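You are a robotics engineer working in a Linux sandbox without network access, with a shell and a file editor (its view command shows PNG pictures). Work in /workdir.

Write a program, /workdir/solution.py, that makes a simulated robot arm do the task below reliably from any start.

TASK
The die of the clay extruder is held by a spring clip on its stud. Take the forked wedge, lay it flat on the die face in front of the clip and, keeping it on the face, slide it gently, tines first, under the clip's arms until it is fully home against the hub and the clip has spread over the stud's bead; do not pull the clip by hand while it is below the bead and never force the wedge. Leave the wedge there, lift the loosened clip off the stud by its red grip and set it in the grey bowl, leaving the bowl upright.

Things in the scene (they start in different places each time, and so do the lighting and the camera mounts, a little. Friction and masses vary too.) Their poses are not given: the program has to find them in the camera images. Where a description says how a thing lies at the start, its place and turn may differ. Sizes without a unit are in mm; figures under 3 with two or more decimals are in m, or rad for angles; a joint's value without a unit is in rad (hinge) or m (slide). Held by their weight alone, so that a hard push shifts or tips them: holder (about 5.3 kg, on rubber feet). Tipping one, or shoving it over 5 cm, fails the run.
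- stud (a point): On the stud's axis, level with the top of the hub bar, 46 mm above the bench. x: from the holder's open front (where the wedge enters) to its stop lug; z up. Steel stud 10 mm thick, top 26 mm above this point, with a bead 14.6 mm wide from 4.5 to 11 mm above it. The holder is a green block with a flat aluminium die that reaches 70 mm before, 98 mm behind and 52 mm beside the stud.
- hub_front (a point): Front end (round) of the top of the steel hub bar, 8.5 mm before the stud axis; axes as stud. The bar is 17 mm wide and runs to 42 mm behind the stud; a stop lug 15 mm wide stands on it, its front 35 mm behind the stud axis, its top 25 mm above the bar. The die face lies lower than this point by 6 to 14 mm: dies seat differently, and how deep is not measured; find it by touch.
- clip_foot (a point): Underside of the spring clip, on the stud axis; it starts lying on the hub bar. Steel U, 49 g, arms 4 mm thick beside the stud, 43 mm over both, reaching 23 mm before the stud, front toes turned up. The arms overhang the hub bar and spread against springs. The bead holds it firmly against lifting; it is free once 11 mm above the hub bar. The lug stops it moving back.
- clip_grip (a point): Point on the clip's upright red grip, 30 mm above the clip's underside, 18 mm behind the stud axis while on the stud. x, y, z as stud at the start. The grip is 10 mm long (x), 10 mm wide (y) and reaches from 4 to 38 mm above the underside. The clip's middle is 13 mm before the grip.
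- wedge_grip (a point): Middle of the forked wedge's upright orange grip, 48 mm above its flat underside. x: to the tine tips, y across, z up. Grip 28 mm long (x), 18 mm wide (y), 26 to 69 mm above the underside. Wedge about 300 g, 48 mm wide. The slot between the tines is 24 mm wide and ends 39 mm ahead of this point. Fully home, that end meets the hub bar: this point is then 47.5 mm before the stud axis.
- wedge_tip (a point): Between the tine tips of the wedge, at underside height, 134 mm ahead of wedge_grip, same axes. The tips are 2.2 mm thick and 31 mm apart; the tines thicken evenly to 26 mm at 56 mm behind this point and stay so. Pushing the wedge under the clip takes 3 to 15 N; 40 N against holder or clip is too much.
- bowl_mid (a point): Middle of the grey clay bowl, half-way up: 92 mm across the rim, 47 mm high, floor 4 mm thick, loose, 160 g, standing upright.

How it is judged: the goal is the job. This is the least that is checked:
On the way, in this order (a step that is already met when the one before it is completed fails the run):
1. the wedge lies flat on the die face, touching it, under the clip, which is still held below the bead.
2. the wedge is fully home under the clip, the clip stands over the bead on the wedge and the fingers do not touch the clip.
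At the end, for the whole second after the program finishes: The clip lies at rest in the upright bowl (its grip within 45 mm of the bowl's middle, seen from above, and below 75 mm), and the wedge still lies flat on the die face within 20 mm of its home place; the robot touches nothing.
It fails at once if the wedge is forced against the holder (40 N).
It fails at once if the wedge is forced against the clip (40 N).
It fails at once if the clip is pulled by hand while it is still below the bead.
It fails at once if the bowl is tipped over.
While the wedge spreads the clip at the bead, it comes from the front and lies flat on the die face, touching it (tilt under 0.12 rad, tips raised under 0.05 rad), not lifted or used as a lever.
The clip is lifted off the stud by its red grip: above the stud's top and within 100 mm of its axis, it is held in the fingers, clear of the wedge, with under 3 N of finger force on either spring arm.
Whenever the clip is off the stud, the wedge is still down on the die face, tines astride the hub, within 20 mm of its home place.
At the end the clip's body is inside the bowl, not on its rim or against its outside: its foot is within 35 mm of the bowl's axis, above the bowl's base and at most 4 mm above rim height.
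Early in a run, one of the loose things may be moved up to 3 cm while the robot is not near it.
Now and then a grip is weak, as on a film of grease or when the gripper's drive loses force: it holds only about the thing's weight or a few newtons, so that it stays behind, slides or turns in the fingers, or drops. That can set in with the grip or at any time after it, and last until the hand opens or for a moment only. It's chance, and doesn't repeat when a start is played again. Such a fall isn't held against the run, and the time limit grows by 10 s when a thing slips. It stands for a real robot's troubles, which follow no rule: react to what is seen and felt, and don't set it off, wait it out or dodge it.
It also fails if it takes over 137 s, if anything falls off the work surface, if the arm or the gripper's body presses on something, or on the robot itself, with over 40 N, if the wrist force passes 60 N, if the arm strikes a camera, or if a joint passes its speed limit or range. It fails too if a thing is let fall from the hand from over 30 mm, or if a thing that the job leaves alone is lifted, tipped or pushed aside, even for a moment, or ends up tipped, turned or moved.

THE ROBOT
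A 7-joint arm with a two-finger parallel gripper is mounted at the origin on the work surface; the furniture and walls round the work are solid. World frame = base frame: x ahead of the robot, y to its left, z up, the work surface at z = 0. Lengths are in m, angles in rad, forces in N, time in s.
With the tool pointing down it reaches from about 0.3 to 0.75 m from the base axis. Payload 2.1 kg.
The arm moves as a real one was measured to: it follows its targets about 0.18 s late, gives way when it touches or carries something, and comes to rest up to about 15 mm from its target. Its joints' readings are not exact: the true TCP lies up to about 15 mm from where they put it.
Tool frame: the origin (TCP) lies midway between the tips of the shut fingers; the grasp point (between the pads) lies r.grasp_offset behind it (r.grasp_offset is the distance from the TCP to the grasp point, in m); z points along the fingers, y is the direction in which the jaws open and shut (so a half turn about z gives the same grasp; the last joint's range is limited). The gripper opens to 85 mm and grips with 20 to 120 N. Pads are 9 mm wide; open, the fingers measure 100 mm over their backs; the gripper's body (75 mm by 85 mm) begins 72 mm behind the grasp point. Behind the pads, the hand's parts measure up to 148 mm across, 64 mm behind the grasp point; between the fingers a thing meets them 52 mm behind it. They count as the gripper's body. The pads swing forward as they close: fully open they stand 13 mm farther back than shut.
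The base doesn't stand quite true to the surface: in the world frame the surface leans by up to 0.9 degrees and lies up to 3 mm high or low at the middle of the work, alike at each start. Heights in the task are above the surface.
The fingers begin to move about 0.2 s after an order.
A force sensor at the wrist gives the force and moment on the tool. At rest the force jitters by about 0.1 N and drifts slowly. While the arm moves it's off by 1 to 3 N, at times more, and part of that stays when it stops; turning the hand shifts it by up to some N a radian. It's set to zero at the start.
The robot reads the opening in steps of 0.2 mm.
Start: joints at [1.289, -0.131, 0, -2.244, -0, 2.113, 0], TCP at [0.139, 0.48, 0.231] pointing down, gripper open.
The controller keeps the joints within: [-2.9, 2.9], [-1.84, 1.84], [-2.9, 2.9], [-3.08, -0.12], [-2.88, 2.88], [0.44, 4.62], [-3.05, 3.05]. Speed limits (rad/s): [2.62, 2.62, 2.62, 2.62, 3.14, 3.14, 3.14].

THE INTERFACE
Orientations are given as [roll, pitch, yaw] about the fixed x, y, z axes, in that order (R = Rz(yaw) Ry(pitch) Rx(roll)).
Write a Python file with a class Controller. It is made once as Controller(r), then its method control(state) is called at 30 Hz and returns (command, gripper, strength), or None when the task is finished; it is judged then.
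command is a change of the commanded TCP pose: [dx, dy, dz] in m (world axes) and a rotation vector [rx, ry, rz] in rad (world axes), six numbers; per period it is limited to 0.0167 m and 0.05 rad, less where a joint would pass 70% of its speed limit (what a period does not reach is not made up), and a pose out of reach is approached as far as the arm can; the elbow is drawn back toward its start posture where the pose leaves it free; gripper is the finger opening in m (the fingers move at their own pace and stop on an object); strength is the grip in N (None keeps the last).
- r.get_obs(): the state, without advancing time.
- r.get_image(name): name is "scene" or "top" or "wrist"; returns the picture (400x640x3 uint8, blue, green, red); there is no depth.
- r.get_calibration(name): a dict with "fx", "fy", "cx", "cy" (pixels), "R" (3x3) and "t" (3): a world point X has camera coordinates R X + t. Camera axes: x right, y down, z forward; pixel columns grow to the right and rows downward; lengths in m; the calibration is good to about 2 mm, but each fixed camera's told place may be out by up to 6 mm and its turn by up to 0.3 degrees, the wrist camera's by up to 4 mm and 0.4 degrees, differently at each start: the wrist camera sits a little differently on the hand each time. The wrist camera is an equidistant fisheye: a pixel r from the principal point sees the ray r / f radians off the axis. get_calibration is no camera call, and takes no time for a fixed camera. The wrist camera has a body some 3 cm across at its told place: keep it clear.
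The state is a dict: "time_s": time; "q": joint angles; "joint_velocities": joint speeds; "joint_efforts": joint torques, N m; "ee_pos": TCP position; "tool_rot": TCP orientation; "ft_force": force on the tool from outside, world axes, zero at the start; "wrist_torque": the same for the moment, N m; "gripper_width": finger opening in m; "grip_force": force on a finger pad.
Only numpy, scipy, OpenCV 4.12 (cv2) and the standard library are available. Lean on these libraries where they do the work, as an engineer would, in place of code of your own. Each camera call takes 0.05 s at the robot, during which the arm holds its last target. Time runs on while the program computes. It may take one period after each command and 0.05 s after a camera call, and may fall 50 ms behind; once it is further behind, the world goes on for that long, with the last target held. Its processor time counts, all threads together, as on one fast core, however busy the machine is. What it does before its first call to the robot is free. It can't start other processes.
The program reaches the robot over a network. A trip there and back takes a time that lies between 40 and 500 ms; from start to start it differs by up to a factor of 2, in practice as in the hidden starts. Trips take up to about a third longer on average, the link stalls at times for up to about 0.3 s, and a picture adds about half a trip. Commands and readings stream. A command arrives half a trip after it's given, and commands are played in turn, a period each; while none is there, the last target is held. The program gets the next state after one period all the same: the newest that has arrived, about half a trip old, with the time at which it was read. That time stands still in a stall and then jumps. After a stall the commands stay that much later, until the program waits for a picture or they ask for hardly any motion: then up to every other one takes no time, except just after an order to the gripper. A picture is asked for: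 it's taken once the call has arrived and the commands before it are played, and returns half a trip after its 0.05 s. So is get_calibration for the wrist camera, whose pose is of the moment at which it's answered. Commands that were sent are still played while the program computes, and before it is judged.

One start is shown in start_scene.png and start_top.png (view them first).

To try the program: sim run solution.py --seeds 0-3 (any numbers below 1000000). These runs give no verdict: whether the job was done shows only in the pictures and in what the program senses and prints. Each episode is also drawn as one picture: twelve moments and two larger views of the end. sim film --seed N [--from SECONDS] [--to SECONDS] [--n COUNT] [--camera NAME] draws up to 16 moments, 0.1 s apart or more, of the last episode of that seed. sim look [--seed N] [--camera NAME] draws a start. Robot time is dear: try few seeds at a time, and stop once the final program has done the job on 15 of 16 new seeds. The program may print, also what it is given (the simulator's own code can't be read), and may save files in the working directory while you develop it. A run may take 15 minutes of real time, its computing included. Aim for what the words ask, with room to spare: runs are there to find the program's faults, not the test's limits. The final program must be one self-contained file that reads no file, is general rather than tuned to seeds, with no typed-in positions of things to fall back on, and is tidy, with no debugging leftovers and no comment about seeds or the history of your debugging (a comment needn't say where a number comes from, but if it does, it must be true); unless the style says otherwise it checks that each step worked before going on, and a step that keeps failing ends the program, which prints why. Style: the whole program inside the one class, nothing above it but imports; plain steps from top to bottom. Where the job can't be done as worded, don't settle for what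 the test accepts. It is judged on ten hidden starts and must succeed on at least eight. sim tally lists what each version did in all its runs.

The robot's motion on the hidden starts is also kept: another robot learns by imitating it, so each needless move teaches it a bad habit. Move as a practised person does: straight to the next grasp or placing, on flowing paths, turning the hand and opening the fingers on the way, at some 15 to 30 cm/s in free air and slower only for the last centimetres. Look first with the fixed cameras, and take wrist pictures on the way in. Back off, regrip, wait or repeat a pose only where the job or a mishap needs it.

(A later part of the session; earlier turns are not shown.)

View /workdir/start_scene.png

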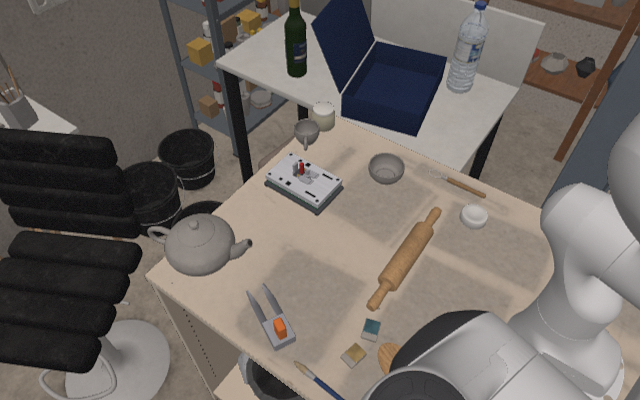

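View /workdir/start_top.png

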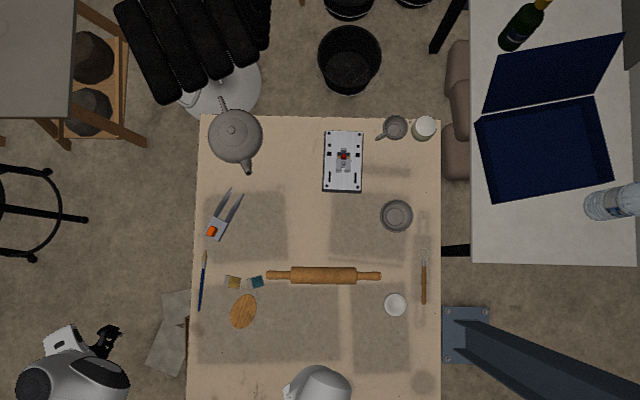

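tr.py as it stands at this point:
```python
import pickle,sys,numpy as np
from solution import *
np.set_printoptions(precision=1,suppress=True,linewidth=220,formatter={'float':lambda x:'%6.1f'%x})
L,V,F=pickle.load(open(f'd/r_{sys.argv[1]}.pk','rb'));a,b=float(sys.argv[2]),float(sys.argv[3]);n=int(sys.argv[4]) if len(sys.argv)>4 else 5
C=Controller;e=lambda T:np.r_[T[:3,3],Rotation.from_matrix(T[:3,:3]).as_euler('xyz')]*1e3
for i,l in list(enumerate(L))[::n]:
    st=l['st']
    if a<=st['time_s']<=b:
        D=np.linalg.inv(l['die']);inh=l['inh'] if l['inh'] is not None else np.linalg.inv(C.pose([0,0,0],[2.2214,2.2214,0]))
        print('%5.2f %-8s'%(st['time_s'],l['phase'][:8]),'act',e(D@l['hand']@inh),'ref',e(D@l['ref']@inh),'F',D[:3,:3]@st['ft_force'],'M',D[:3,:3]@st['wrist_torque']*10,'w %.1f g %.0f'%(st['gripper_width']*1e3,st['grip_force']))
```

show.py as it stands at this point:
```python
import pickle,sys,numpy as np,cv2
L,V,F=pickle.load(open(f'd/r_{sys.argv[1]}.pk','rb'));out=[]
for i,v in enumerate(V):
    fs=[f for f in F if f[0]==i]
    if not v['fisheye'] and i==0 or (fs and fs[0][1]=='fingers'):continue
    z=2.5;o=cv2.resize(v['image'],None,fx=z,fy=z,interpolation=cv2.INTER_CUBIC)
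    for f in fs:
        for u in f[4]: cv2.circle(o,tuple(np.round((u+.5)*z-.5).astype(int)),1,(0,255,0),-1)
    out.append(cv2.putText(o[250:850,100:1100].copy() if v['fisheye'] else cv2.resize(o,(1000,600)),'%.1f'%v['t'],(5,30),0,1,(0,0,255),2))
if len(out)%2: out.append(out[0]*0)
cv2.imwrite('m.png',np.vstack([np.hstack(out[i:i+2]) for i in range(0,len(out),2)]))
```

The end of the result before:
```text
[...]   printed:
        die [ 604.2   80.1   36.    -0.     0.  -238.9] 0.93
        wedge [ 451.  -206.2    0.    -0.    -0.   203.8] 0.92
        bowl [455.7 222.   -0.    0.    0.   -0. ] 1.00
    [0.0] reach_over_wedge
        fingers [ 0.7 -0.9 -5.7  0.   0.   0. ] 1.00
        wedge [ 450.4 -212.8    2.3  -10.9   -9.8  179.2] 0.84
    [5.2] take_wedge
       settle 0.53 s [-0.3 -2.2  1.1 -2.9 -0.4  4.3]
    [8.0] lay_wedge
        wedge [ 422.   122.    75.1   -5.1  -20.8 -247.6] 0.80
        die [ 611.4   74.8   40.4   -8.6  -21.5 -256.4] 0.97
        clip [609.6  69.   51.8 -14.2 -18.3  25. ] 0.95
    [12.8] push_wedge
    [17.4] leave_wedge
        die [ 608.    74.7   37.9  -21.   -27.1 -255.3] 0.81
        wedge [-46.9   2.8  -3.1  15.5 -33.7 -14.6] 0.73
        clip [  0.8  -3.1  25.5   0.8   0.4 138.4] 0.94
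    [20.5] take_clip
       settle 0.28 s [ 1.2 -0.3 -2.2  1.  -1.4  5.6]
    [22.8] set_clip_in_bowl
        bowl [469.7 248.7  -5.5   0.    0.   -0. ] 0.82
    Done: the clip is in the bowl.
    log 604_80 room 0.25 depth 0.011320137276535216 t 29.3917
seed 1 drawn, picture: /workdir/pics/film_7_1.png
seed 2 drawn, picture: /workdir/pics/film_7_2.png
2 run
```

```bash
cd /workdir; python3 tr.py 515_74 8 16 4|cut -c1-200;  python3 tr.py 604_80 12 18.5 4; python3 show.py 604_80
```

View /workdir/m.png

```text
 8.26 lay_wedg act [-194.3    9.9   31.6   26.0   12.1    1.2] ref [-192.9    9.4   30.9   24.6   12.4    1.2] F [   0.3    0.1   -2.6] M [  -0.7    0.4   -0.1] w 25.4 g 80
 8.42 lay_wedg act [-194.4    9.9   31.6   26.0   12.1    1.3] ref [-185.3    6.8   27.7   18.0   11.4    0.9] F [   0.3    0.1   -2.4] M [  -0.7    0.4    0.0] w 25.4 g 80
 8.54 lay_wedg act [-194.3    9.9   31.6   26.0   12.1    1.3] ref [-173.5    2.7   21.9    7.7    9.9    0.4] F [   0.2    0.3   -2.5] M [  -0.6    0.5   -0.1] w 25.4 g 80
 8.68 lay_wedg act [-192.8    9.4   30.7   24.7   10.1    0.9] ref [-166.2    0.2   14.9    1.3    9.0    0.1] F [  -0.4    0.5   -2.6] M [  -0.2    1.1    0.0] w 25.4 g 80
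 8.79 lay_wedg act [-187.8    6.3   28.5   18.6    8.6   -0.8] ref [-164.9   -0.2    8.6    0.0    8.8    0.0] F [  -0.4    0.5   -2.5] M [  -0.1    1.4   -0.0] w 25.4 g 80
 8.93 lay_wedg act [-176.3    0.5   23.8    6.4    7.6   -5.6] ref [-164.9   -0.1    4.5    0.0    8.8    0.0] F [  -0.1    0.1   -2.7] M [  -0.8    0.2   -0.0] w 25.4 g 80
 9.07 lay_wedg act [-166.6   -0.8   16.4   -1.2    8.0   -6.0] ref [-165.0   -0.0    1.8    0.0    8.8    0.0] F [   0.7   -0.1   -2.7] M [  -0.3   -0.5   -0.1] w 25.4 g 80
 9.21 lay_wedg act [-164.8    0.9   10.0   -1.4    8.5   -4.6] ref [-165.0    0.0   -0.9    0.0    8.8    0.0] F [   0.4    0.3   -2.4] M [   0.1    0.2   -0.1] w 25.4 g 80
 9.34 lay_wedg act [-164.5    1.6    5.7   -0.6    7.6   -4.1] ref [-165.1    0.1   -3.6    0.0    8.8    0.0] F [  -0.0    0.2   -2.6] M [   0.0    0.4    0.1] w 25.4 g 80
 9.47 lay_wedg act [-164.5    1.4    2.7   -0.3    7.2   -4.2] ref [-165.1    0.2   -6.2    0.0    8.8    0.0] F [   0.2    0.3   -2.6] M [  -0.1    0.5   -0.1] w 25.4 g 80
 9.60 push_wed act [-164.2    1.1    0.8   -0.2    6.4   -4.4] ref [-164.0   -0.0    1.1    0.0    8.0   -0.0] F [  -0.6    0.4    0.4] M [   0.6   -1.0    0.0] w 25.4 g 81
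 9.73 push_wed act [-161.7    1.0    0.1   -0.0   -0.2   -4.5] ref [-162.2    0.0    1.1    0.0    8.0   -0.0] F [  -0.1    0.2    0.2] M [   0.5   -1.2    0.1] w 25.4 g 81
 9.87 push_wed act [-160.0    0.9   -0.7    0.2   -5.0   -4.7] ref [-158.2    0.0    1.1    0.0    8.0   -0.0] F [  -0.5    0.0    1.2] M [   0.6   -1.7    0.0] w 25.4 g 81
10.01 push_wed act [-158.7    0.8   -1.4    0.3   -9.1   -4.8] ref [-152.8   -0.0    1.1    0.0    8.0   -0.0] F [  -0.0    0.1    2.9] M [   1.3   -4.5   -0.0] w 25.4 g 81
10.14 push_wed act [-158.5    0.7   -1.2   -1.5   -8.8   -3.9] ref [-147.5   -0.0    1.1    0.0    8.0   -0.0] F [  -0.4    0.1    1.8] M [   1.3   -1.7    0.1] w 25.4 g 81
10.28 push_wed act [-157.5    0.4   -0.8   -3.0   -5.2   -3.5] ref [-142.2    0.0    1.1    0.0    8.0   -0.0] F [  -0.8   -0.1    1.1] M [   0.9   -1.0    0.1] w 25.4 g 81
10.40 push_wed act [-153.8   -0.2   -0.5   -3.9   -2.5   -3.5] ref [-137.8   -0.0    1.1    0.0    8.0   -0.0] F [  -0.4    0.2    0.9] M [   0.6   -1.6    0.2] w 25.4 g 81
10.55 push_wed act [-148.2   -0.6   -0.3   -4.6    0.3   -3.3] ref [-132.2    0.0    1.1    0.0    8.0   -0.0] F [  -0.5   -0.1    0.8] M [   0.6   -1.9    0.1] w 25.4 g 81
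10.68 push_wed act [-143.4   -0.9   -0.1   -5.0    2.7   -2.9] ref [-127.3   -0.0    1.1    0.0    8.0   -0.0] F [  -0.8    0.0    1.1] M [   0.5   -2.0   -0.0] w 25.4 g 81
10.79 push_wed act [-138.9   -1.1    0.2   -5.1    5.4   -2.5] ref [-122.9   -0.0    1.1    0.0    8.0   -0.0] F [  -0.5    0.4    1.3] M [   0.6   -2.1    0.0] w 25.4 g 81
10.93 push_wed act [-134.5   -1.2    0.6   -4.5   10.8   -2.3] ref [-118.5   -0.0    1.1    0.0    8.0   -0.0] F [  -1.7    0.0    2.4] M [   0.5    0.5   -0.1] w 25.4 g 81
11.07 push_wed act [-131.2   -1.4    1.3   -3.3   17.7   -2.3] ref [-115.2    0.0    1.1    0.0    8.0   -0.0] F [  -3.4   -0.0    3.6] M [   0.6    4.0   -0.2] w 25.4 g 81
11.18 push_wed act [-129.5   -1.4    1.9   -1.7   24.0   -2.5] ref [-113.5   -0.0    1.1    0.0    8.0   -0.0] F [  -5.0   -0.2    4.8] M [   0.5    8.0   -0.1] w 25.4 g 81
11.34 push_wed act [-127.3   -1.4    2.7    0.7   31.5   -2.7] ref [-111.3   -0.0    1.1    0.0    8.0   -0.0] F [  -6.3   -0.1    5.0] M [   0.6   11.6   -0.0] w 25.4 g 81
11.47 push_wed act [-124.9   -1.3    3.0    2.2   34.1   -2.5] ref [-108.9   -0.0    1.1    0.0    8.0   -0.0] F [  -7.2   -0.7    4.9] M [   0.5   14.6    0.1] w 25.4 g 81
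11.59 push_wed act [-123.0   -1.2    3.0    3.0   34.0   -2.2] ref [-107.0   -0.0    1.1    0.0    8.0   -0.0] F [  -8.7   -0.6    5.2] M [   0.4   18.2    0.0] w 25.4 g 81
11.74 push_wed act [-122.0   -1.2    3.0    4.1   33.6   -2.2] ref [-106.0    0.0    1.1    0.0    8.0   -0.0] F [  -9.7   -0.8    4.5] M [  -0.0   22.7    0.1] w 25.4 g 81
11.86 push_wed act [-121.4   -1.1    3.0    4.8   33.2   -2.2] ref [-105.4    0.0    1.1    0.0    8.0   -0.0] F [ -10.8   -0.9    4.2] M [  -0.4   25.6    0.0] w 25.4 g 81
12.00 push_wed act [-115.7   -0.7    3.6    4.0   23.8   -0.8] ref [ -99.7    0.0    1.1    0.0    8.0   -0.0] F [  -1.1   -0.8   -4.2] M [  -1.0    5.8    0.0] w 25.4 g 80
12.14 push_wed act [-100.1    0.6    3.7    0.0   -0.5    4.0] ref [ -84.1   -0.0    1.1    0.0    8.0   -0.0] F [   0.6    0.7   -3.0] M [  -0.1    0.5    0.1] w 25.4 g 80
12.28 push_wed act [ -90.9    1.3    3.1   -2.3  -12.9    6.5] ref [ -74.9    0.0    1.1    0.0    8.0   -0.0] F [   0.0    0.4   -3.4] M [  -0.1    2.4    0.0] w 25.4 g 80
12.42 push_wed act [ -85.3    1.1    2.6   -3.4  -18.6    6.3] ref [ -69.3   -0.0    1.1    0.0    8.0   -0.0] F [  -1.0   -0.0   -2.6] M [  -0.1    3.3    0.0] w 25.4 g 80
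12.53 push_wed act [ -80.2    1.3    1.4   -3.1  -14.0    5.4] ref [ -64.2   -0.0    1.1    0.0    8.0   -0.0] F [  -0.9    0.2   -2.5] M [  -0.1    2.7   -0.0] w 25.4 g 80
12.68 push_wed act [ -71.3    1.6   -1.7   -2.3    1.7    5.0] ref [ -55.3    0.0    1.1    0.0    8.0   -0.0] F [  -1.0    0.3    2.6] M [   0.9   -1.4   -0.1] w 25.4 g 81
12.80 push_wed act [ -62.6    1.2   -1.3   -2.8    3.3    4.6] ref [ -52.6   -0.0    1.1    0.0    8.0   -0.0] F [  -0.5    0.1    0.3] M [   0.6   -0.6   -0.1] w 25.4 g 81
12.93 push_wed act [ -56.7    0.7   -0.9   -2.8    6.6    4.0] ref [ -46.7    0.0    1.1    0.0    8.0   -0.0] F [  -0.1    0.3   -0.0] M [   0.4   -0.9    0.0] w 25.4 g 80
13.07 push_wed act [ -51.6    0.4   -0.7   -2.5    8.9    3.2] ref [ -41.6    0.0    1.1    0.0    8.0   -0.0] F [  -0.5    0.2   -0.4] M [   0.3   -0.6    0.1] w 25.4 g 80
13.21 push_wed act [ -48.7    0.3   -0.4   -0.8   16.1    0.9] ref [ -38.7   -0.0    1.1    0.0    8.0   -0.0] F [  -3.7    0.5    3.3] M [   2.7    6.1    0.4] w 25.4 g 81
13.35 push_wed act [ -48.6    0.4    0.5    0.7   22.0   -0.4] ref [ -38.6   -0.0    1.1    0.0    8.0   -0.0] F [  -4.8    0.2    3.1] M [   1.1   10.2    0.2] w 25.4 g 81
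13.47 push_wed act [ -48.6    0.3    1.1    1.6   26.9   -1.1] ref [ -38.6    0.0    1.1    0.0    8.0   -0.0] F [  -6.2    0.1    3.9] M [   1.4   13.3    0.5] w 25.4 g 81
13.61 push_wed act [ -48.4    0.2    1.8    2.2   31.8   -1.5] ref [ -38.4    0.0    1.1    0.0    8.0   -0.0] F [  -7.3    0.3    3.8] M [   2.0   18.0    0.6] w 25.4 g 81
13.71 push_wed act [ -48.4    0.3    1.8    2.3   31.8   -1.5] ref [ -38.4   -0.0    1.1    0.0    8.0   -0.0] F [  -7.8    0.3    3.8] M [   1.7   18.3    0.7] w 25.4 g 81
13.87 push_wed act [ -48.3    0.3    1.9    2.6   31.7   -1.6] ref [ -38.3    0.0    1.1    0.0    8.0   -0.0] F [  -8.2    0.4    3.3] M [   1.5   20.7    0.7] w 25.4 g 81
14.01 push_wed act [ -48.1    0.2    1.9    2.7   31.2   -1.6] ref [ -38.1   -0.0    1.1    0.0    8.0   -0.0] F [  -9.7    0.3    3.3] M [   1.7   25.2    0.6] w 25.4 g 81
14.15 push_wed act [ -47.9    0.2    2.0    2.8   30.6   -1.7] ref [ -37.9   -0.0    1.1    0.0    8.0   -0.0] F [ -11.2    0.4    3.7] M [   1.9   29.9    0.6] w 25.4 g 81
14.26 relax    act [ -47.8    0.2    2.0    2.9   30.4   -1.9] ref [ -47.9    0.2    1.9    2.9   30.6   -1.8] F [ -12.3    0.2    4.0] M [   1.9   33.1    0.7] w 25.4 g 81
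14.39 relax    act [ -47.7    0.2    2.0    3.0   29.9   -1.9] ref [ -47.9    0.2    1.9    2.9   30.6   -1.8] F [ -13.4    0.4    4.2] M [   2.0   36.9    0.8] w 25.4 g 81
14.54 leave_we act [ -47.5    0.2    2.0    3.1   29.2   -2.0] ref [ -47.9    0.2    1.9    2.9   30.6   -1.8] F [ -15.5    0.6    4.8] M [   2.5   43.5    0.9] w 25.4 g 81
14.68 leave_we act [ -47.4    0.1    2.0    3.2   29.1   -2.3] ref [ -47.9    0.2    1.9    2.9   30.6   -1.8] F [ -15.4    0.9    4.8] M [   3.9   43.6    1.0] w 25.4 g 81
14.81 leave_we act [ -48.0    0.2    1.8    3.4   30.5   -2.3] ref [ -47.9    0.2    1.9    2.9   30.6   -1.8] F [ -10.1    0.7    4.7] M [   3.3   26.2    0.5] w 25.4 g 81
14.93 leave_we act [ -48.6    0.3    1.7    3.7   32.2   -2.3] ref [ -47.9    0.2    1.9    2.9   30.6   -1.8] F [  -5.2    0.7    3.7] M [   2.2   10.3    0.2] w 25.4 g 81
15.07 leave_we act [ -48.7    0.3    1.7    3.8   32.5   -2.3] ref [ -47.9    0.2    1.9    2.9   30.6   -1.8] F [   0.7    0.2   -0.3] M [  -0.6   -1.4   -0.1] w 30.1 g 0
15.18 leave_we act [ -48.7    0.6    1.7    4.0   32.5   -1.8] ref [ -48.7    0.4    2.6    3.9   32.5   -2.1] F [  -0.5    0.2   -0.1] M [  -0.2    0.5   -0.1] w 41.8 g 0
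15.30 leave_we act [ -48.6    1.0    1.7    4.1   32.5   -1.1] ref [ -48.6    0.2    9.2    3.9   32.5   -2.1] F [   0.3    0.3   -0.1] M [  -0.4   -0.7   -0.1] w 42.0 g 0
15.47 leave_we act [ -48.6    1.1    1.7    4.3   32.5   -1.0] ref [ -48.3   -0.1   23.4    3.9   32.5   -2.1] F [   0.2    0.1   -0.2] M [  -0.3   -0.3    0.0] w 42.0 g 0
15.61 leave_we act [ -48.6    1.0    1.7    4.4   32.4   -1.1] ref [ -46.2   -0.4   38.7    3.9   31.5   -2.0] F [   0.2    0.2   -0.4] M [  -0.2   -0.1   -0.0] w 42.0 g 0
15.74 leave_we act [ -48.5    1.0    5.0    4.6   31.3   -1.3] ref [ -37.4   -0.5   46.8    4.0   26.4   -1.4] F [   0.2    0.6   -1.3] M [  -0.5   -0.3    0.1] w 42.0 g 0
15.85 leave_we act [ -48.2    1.1   14.2    4.9   30.2   -1.4] ref [ -21.8   -0.3   47.4    4.0   17.1   -0.3] F [   0.1    0.2   -0.4] M [  -0.3   -0.1   -0.0] w 42.0 g 0
12.10 lay_wedg act [-167.2   -0.5   17.7    1.6    7.8   -3.8] ref [-165.0    0.0   -0.7   -0.0    8.0    0.0] F [   0.7    0.2   -3.2] M [  -0.2   -0.6   -0.0] w 25.4 g 81
12.22 lay_wedg act [-165.0   -1.2   10.8   -0.2    8.6   -4.9] ref [-165.1    0.0   -3.4   -0.0    8.0    0.0] F [   0.8   -0.3   -3.2] M [  -0.4    0.0   -0.1] w 25.4 g 81
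12.37 lay_wedg act [-164.5   -0.8    6.0   -1.3    6.8   -4.6] ref [-165.1    0.1   -6.0   -0.0    8.0    0.0] F [  -0.2    0.1   -3.0] M [  -0.3    0.4    0.0] w 25.4 g 81
12.48 lay_wedg act [-164.6   -0.5    3.3   -1.3    6.0   -4.5] ref [-165.2    0.1   -8.7   -0.0    8.0    0.0] F [   0.2   -0.3   -2.9] M [  -0.2    0.6   -0.0] w 25.4 g 81
12.61 lay_wedg act [-163.8   -0.0    1.4   -0.6    3.6   -4.4] ref [-165.3    0.1  -11.4   -0.0    8.0    0.0] F [  -0.2   -0.5   -1.2] M [  -0.0   -1.1   -0.1] w 25.4 g 81
12.77 push_wed act [-162.0    0.7   -0.2    1.2   -1.4   -4.1] ref [-161.9   -0.0    1.1   -0.0    8.0    0.0] F [  -0.3   -0.2   -0.1] M [  -0.2   -1.2   -0.1] w 25.4 g 81
12.90 push_wed act [-160.8    1.3   -0.9    2.7   -5.0   -3.8] ref [-160.0   -0.0    1.1   -0.0    8.0    0.0] F [  -0.7   -0.3    1.0] M [  -0.2   -1.6   -0.3] w 25.4 g 81
13.03 push_wed act [-159.7    1.9   -1.4    4.4   -8.5   -3.8] ref [-156.0   -0.0    1.1   -0.0    8.0    0.0] F [  -0.6   -0.4    2.2] M [  -0.3   -1.3   -0.2] w 25.4 g 81
13.11 push_wed act [-159.1    2.2   -1.6    5.4  -10.4   -3.7] ref [-150.7   -0.0    1.1   -0.0    8.0    0.0] F [  -0.6   -0.5    3.2] M [  -0.3   -1.6   -0.2] w 25.4 g 81
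13.29 push_wed act [-157.6    3.0   -2.2    7.5  -15.0   -3.5] ref [-145.4   -0.0    1.1   -0.0    8.0    0.0] F [  -0.9   -0.2    4.9] M [  -0.1   -2.4   -0.3] w 25.4 g 81
13.41 push_wed act [-157.7    2.6   -1.7    5.6  -12.1   -4.0] ref [-141.7   -0.0    1.1   -0.0    8.0    0.0] F [   0.1    0.4    0.4] M [   2.2   -3.4    0.4] w 25.4 g 81
13.56 push_wed act [-157.4    0.4   -0.2   -2.0    0.5   -1.9] ref [-141.4   -0.0    1.1   -0.0    8.0    0.0] F [  -0.8    0.2    0.4] M [   1.2   -1.6    0.4] w 25.4 g 81
13.70 push_wed act [-153.4   -0.9    0.6   -5.1    6.7   -1.2] ref [-137.4   -0.0    1.1   -0.0    8.0    0.0] F [  -0.6   -0.3    0.3] M [   0.7   -1.8    0.2] w 25.4 g 81
13.78 push_wed act [-150.3   -1.4    0.8   -5.7    8.5   -1.2] ref [-134.3   -0.0    1.1   -0.0    8.0    0.0] F [  -0.5   -0.2    0.4] M [   0.6   -1.8    0.0] w 25.4 g 81
13.95 push_wed act [-143.9   -2.0    1.0   -6.5   11.2   -0.9] ref [-127.9    0.0    1.1   -0.0    8.0    0.0] F [  -0.8   -0.0    0.9] M [   0.6   -2.3   -0.1] w 25.4 g 81
14.10 push_wed act [-138.4   -2.4    1.3   -8.0   14.7   -0.1] ref [-122.4   -0.0    1.1   -0.0    8.0    0.0] F [  -0.3   -0.1    1.1] M [   0.5   -2.3    0.0] w 25.4 g 81
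14.24 push_wed act [-133.1   -2.7    1.5   -8.9   17.1    0.8] ref [-117.1   -0.0    1.1   -0.0    8.0    0.0] F [  -1.7   -0.2    1.4] M [   0.6   -0.3   -0.0] w 25.4 g 81
14.31 push_wed act [-130.8   -2.9    1.6   -9.3   18.2    1.2] ref [-114.8    0.0    1.1   -0.0    8.0    0.0] F [  -1.7    0.2    1.5] M [   0.5    0.5   -0.1] w 25.4 g 81
14.49 push_wed act [-126.7   -3.2    2.1  -11.9   23.5    2.9] ref [-110.7   -0.0    1.1   -0.0    8.0    0.0] F [  -4.7   -0.5    3.3] M [   0.5    8.3   -0.2] w 25.4 g 81
14.58 push_wed act [-125.4   -3.4    2.5  -13.6   26.7    3.8] ref [-109.4   -0.0    1.1   -0.0    8.0    0.0] F [  -5.9   -0.3    3.3] M [   0.4   10.1   -0.2] w 25.4 g 81
14.77 push_wed act [-122.1   -3.5    3.0  -15.8   31.1    5.1] ref [-106.1    0.0    1.1   -0.0    8.0    0.0] F [  -7.4   -0.5    4.0] M [   0.5   14.2   -0.3] w 25.4 g 81
14.88 push_wed act [-120.1   -3.5    3.0  -16.4   32.4    5.6] ref [-104.1   -0.0    1.1   -0.0    8.0    0.0] F [  -9.1   -0.8    4.8] M [   0.7   18.8   -0.4] w 25.4 g 81
15.03 push_wed act [-119.0   -3.5    3.3  -17.4   34.4    6.2] ref [-103.0   -0.0    1.1   -0.0    8.0    0.0] F [ -10.1   -1.1    4.0] M [  -0.3   20.5   -0.3] w 25.4 g 81
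15.16 push_wed act [-112.1   -3.3    3.4  -13.8   26.9    4.6] ref [ -96.1    0.0    1.1   -0.0    8.0    0.0] F [  -1.8    0.3   -3.0] M [   0.2    4.6   -0.1] w 25.4 g 81
15.30 push_wed act [-100.2   -3.2    1.3   -7.4   13.2    1.9] ref [ -84.2    0.0    1.1   -0.0    8.0    0.0] F [  -0.1    0.5   -2.7] M [   1.9    0.3    0.5] w 25.4 g 81
15.40 push_wed act [ -93.7   -2.7    0.0   -3.8    5.4    0.6] ref [ -77.7   -0.0    1.1   -0.0    8.0    0.0] F [  -0.1   -0.2   -2.4] M [  -0.2    0.3    0.0] w 25.4 g 81
15.57 push_wed act [ -86.0   -1.4   -0.6    1.9   -7.0   -1.3] ref [ -70.0   -0.0    1.1   -0.0    8.0    0.0] F [  -0.6    0.2   -3.2] M [  -0.3    2.4    0.1] w 25.4 g 80
15.69 push_wed act [ -82.0   -0.7   -0.2    5.1  -14.2   -2.0] ref [ -66.0   -0.0    1.1   -0.0    8.0    0.0] F [  -1.1   -0.1   -3.3] M [  -0.8    3.8    0.1] w 25.4 g 80
15.82 push_wed act [ -75.9   -0.5   -0.9    5.5  -13.8   -1.7] ref [ -59.9   -0.0    1.1   -0.0    8.0    0.0] F [  -0.8    0.2   -2.9] M [  -0.3    2.5   -0.0] w 25.4 g 80
15.97 push_wed act [ -67.9    0.2   -2.2    5.6   -4.7   -3.2] ref [ -51.9   -0.0    1.1   -0.0    8.0    0.0] F [   0.2   -0.3   -1.1] M [   0.2   -0.2   -0.1] w 25.4 g 81
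16.08 push_wed act [ -61.3    1.0   -1.8    6.7   -0.7   -4.2] ref [ -51.3   -0.0    1.1   -0.0    8.0    0.0] F [  -0.7    0.1   -0.7] M [  -0.3   -0.4   -0.0] w 25.4 g 81
16.23 push_wed act [ -54.2    1.8   -1.6    7.6    1.5   -4.8] ref [ -44.2   -0.0    1.1   -0.0    8.0    0.0] F [  -0.1   -0.4   -0.5] M [  -0.5   -1.2   -0.1] w 25.4 g 81
16.36 push_wed act [ -51.0    2.1   -1.5    6.8    6.5   -4.8] ref [ -41.0   -0.0    1.1   -0.0    8.0    0.0] F [  -4.3   -0.8    2.8] M [  -2.3    5.7   -0.3] w 25.4 g 81
16.50 push_wed act [ -50.8    2.1    0.2    4.1   17.3   -5.8] ref [ -40.8   -0.0    1.1   -0.0    8.0    0.0] F [  -6.0   -0.9    2.5] M [  -2.1   13.1   -0.6] w 25.4 g 81
16.61 push_wed act [ -50.7    2.0    1.2    2.2   25.4   -6.0] ref [ -40.7    0.0    1.1   -0.0    8.0    0.0] F [  -6.7   -0.7    2.5] M [  -1.9   14.3   -0.8] w 25.4 g 81
16.77 push_wed act [ -50.6    1.9    2.2   -0.5   32.9   -5.5] ref [ -40.6   -0.0    1.1   -0.0    8.0    0.0] F [  -8.9   -1.3    4.1] M [  -2.5   19.6   -1.1] w 25.4 g 81
16.79 push_wed act [ -50.6    1.8    2.3   -1.0   34.3   -5.4] ref [ -40.6   -0.0    1.1   -0.0    8.0    0.0] F [  -9.1   -1.4    4.2] M [  -2.4   20.4   -1.1] w 25.4 g 81
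17.02 push_wed act [ -50.4    1.8    3.3   -3.1   40.7   -5.3] ref [ -40.4    0.0    1.1   -0.0    8.0    0.0] F [ -10.6   -1.4    4.3] M [  -2.7   25.6   -1.1] w 25.4 g 81
17.14 relax    act [ -50.3    1.7    3.3   -3.1   40.6   -5.2] ref [ -50.4    1.8    3.3   -3.1   40.7   -5.3] F [ -10.8   -1.1    4.3] M [  -2.1   26.8   -1.2] w 25.4 g 81
17.28 relax    act [ -50.3    1.7    3.3   -3.1   40.5   -5.2] ref [ -50.4    1.8    3.3   -3.1   40.7   -5.3] F [ -11.5   -1.3    4.3] M [  -1.9   28.6   -1.2] w 25.4 g 81
17.42 leave_we act [ -50.1    1.8    3.3   -2.8   40.0   -4.8] ref [ -50.4    1.8    3.3   -3.1   40.7   -5.3] F [ -13.3   -1.4    4.8] M [  -2.7   34.1   -1.0] w 25.4 g 81
17.51 leave_we act [ -50.0    1.8    3.4   -2.7   39.7   -4.8] ref [ -50.4    1.8    3.3   -3.1   40.7   -5.3] F [ -14.5   -1.7    5.0] M [  -3.7   38.2   -1.0] w 25.4 g 81
17.65 leave_we act [ -49.8    1.8    3.4   -2.5   39.2   -4.5] ref [ -50.4    1.8    3.3   -3.1   40.7   -5.3] F [ -16.3   -2.0    5.6] M [  -4.3   43.9   -0.8] w 25.4 g 81
17.82 leave_we act [ -49.7    1.9    3.4   -2.4   39.0   -4.1] ref [ -50.4    1.8    3.3   -3.1   40.7   -5.3] F [ -17.0   -2.2    5.9] M [  -5.0   46.3   -1.2] w 25.4 g 81
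17.95 leave_we act [ -50.2    1.7    3.3   -2.8   40.1   -3.9] ref [ -50.4    1.8    3.3   -3.1   40.7   -5.3] F [ -11.6   -1.5    4.7] M [  -2.8   28.5   -1.3] w 25.4 g 81
18.06 leave_we act [ -50.8    1.7    3.2   -3.5   41.5   -3.5] ref [ -50.4    1.8    3.3   -3.1   40.7   -5.3] F [  -5.9   -1.2    3.1] M [  -2.8   11.0   -0.9] w 25.4 g 81
18.18 leave_we act [ -50.9    1.8    3.2   -3.6   41.7   -3.3] ref [ -50.4    1.8    3.3   -3.1   40.7   -5.3] F [  -4.4   -1.3    2.6] M [  -2.8    7.1   -1.0] w 25.4 g 81
18.35 leave_we act [ -51.0    1.7    3.2   -3.6   41.9   -3.3] ref [ -51.0    1.8    4.1   -3.6   41.9   -3.3] F [   0.0   -0.0   -0.2] M [  -0.3   -0.2   -0.1] w 42.0 g 0
18.49 leave_we act [ -51.0    1.8    3.2   -3.6   41.9   -3.3] ref [ -50.9    1.7   10.7   -3.6   41.9   -3.3] F [  -0.1   -0.1    0.0] M [  -0.4   -0.5    0.0] w 42.0 g 0
```

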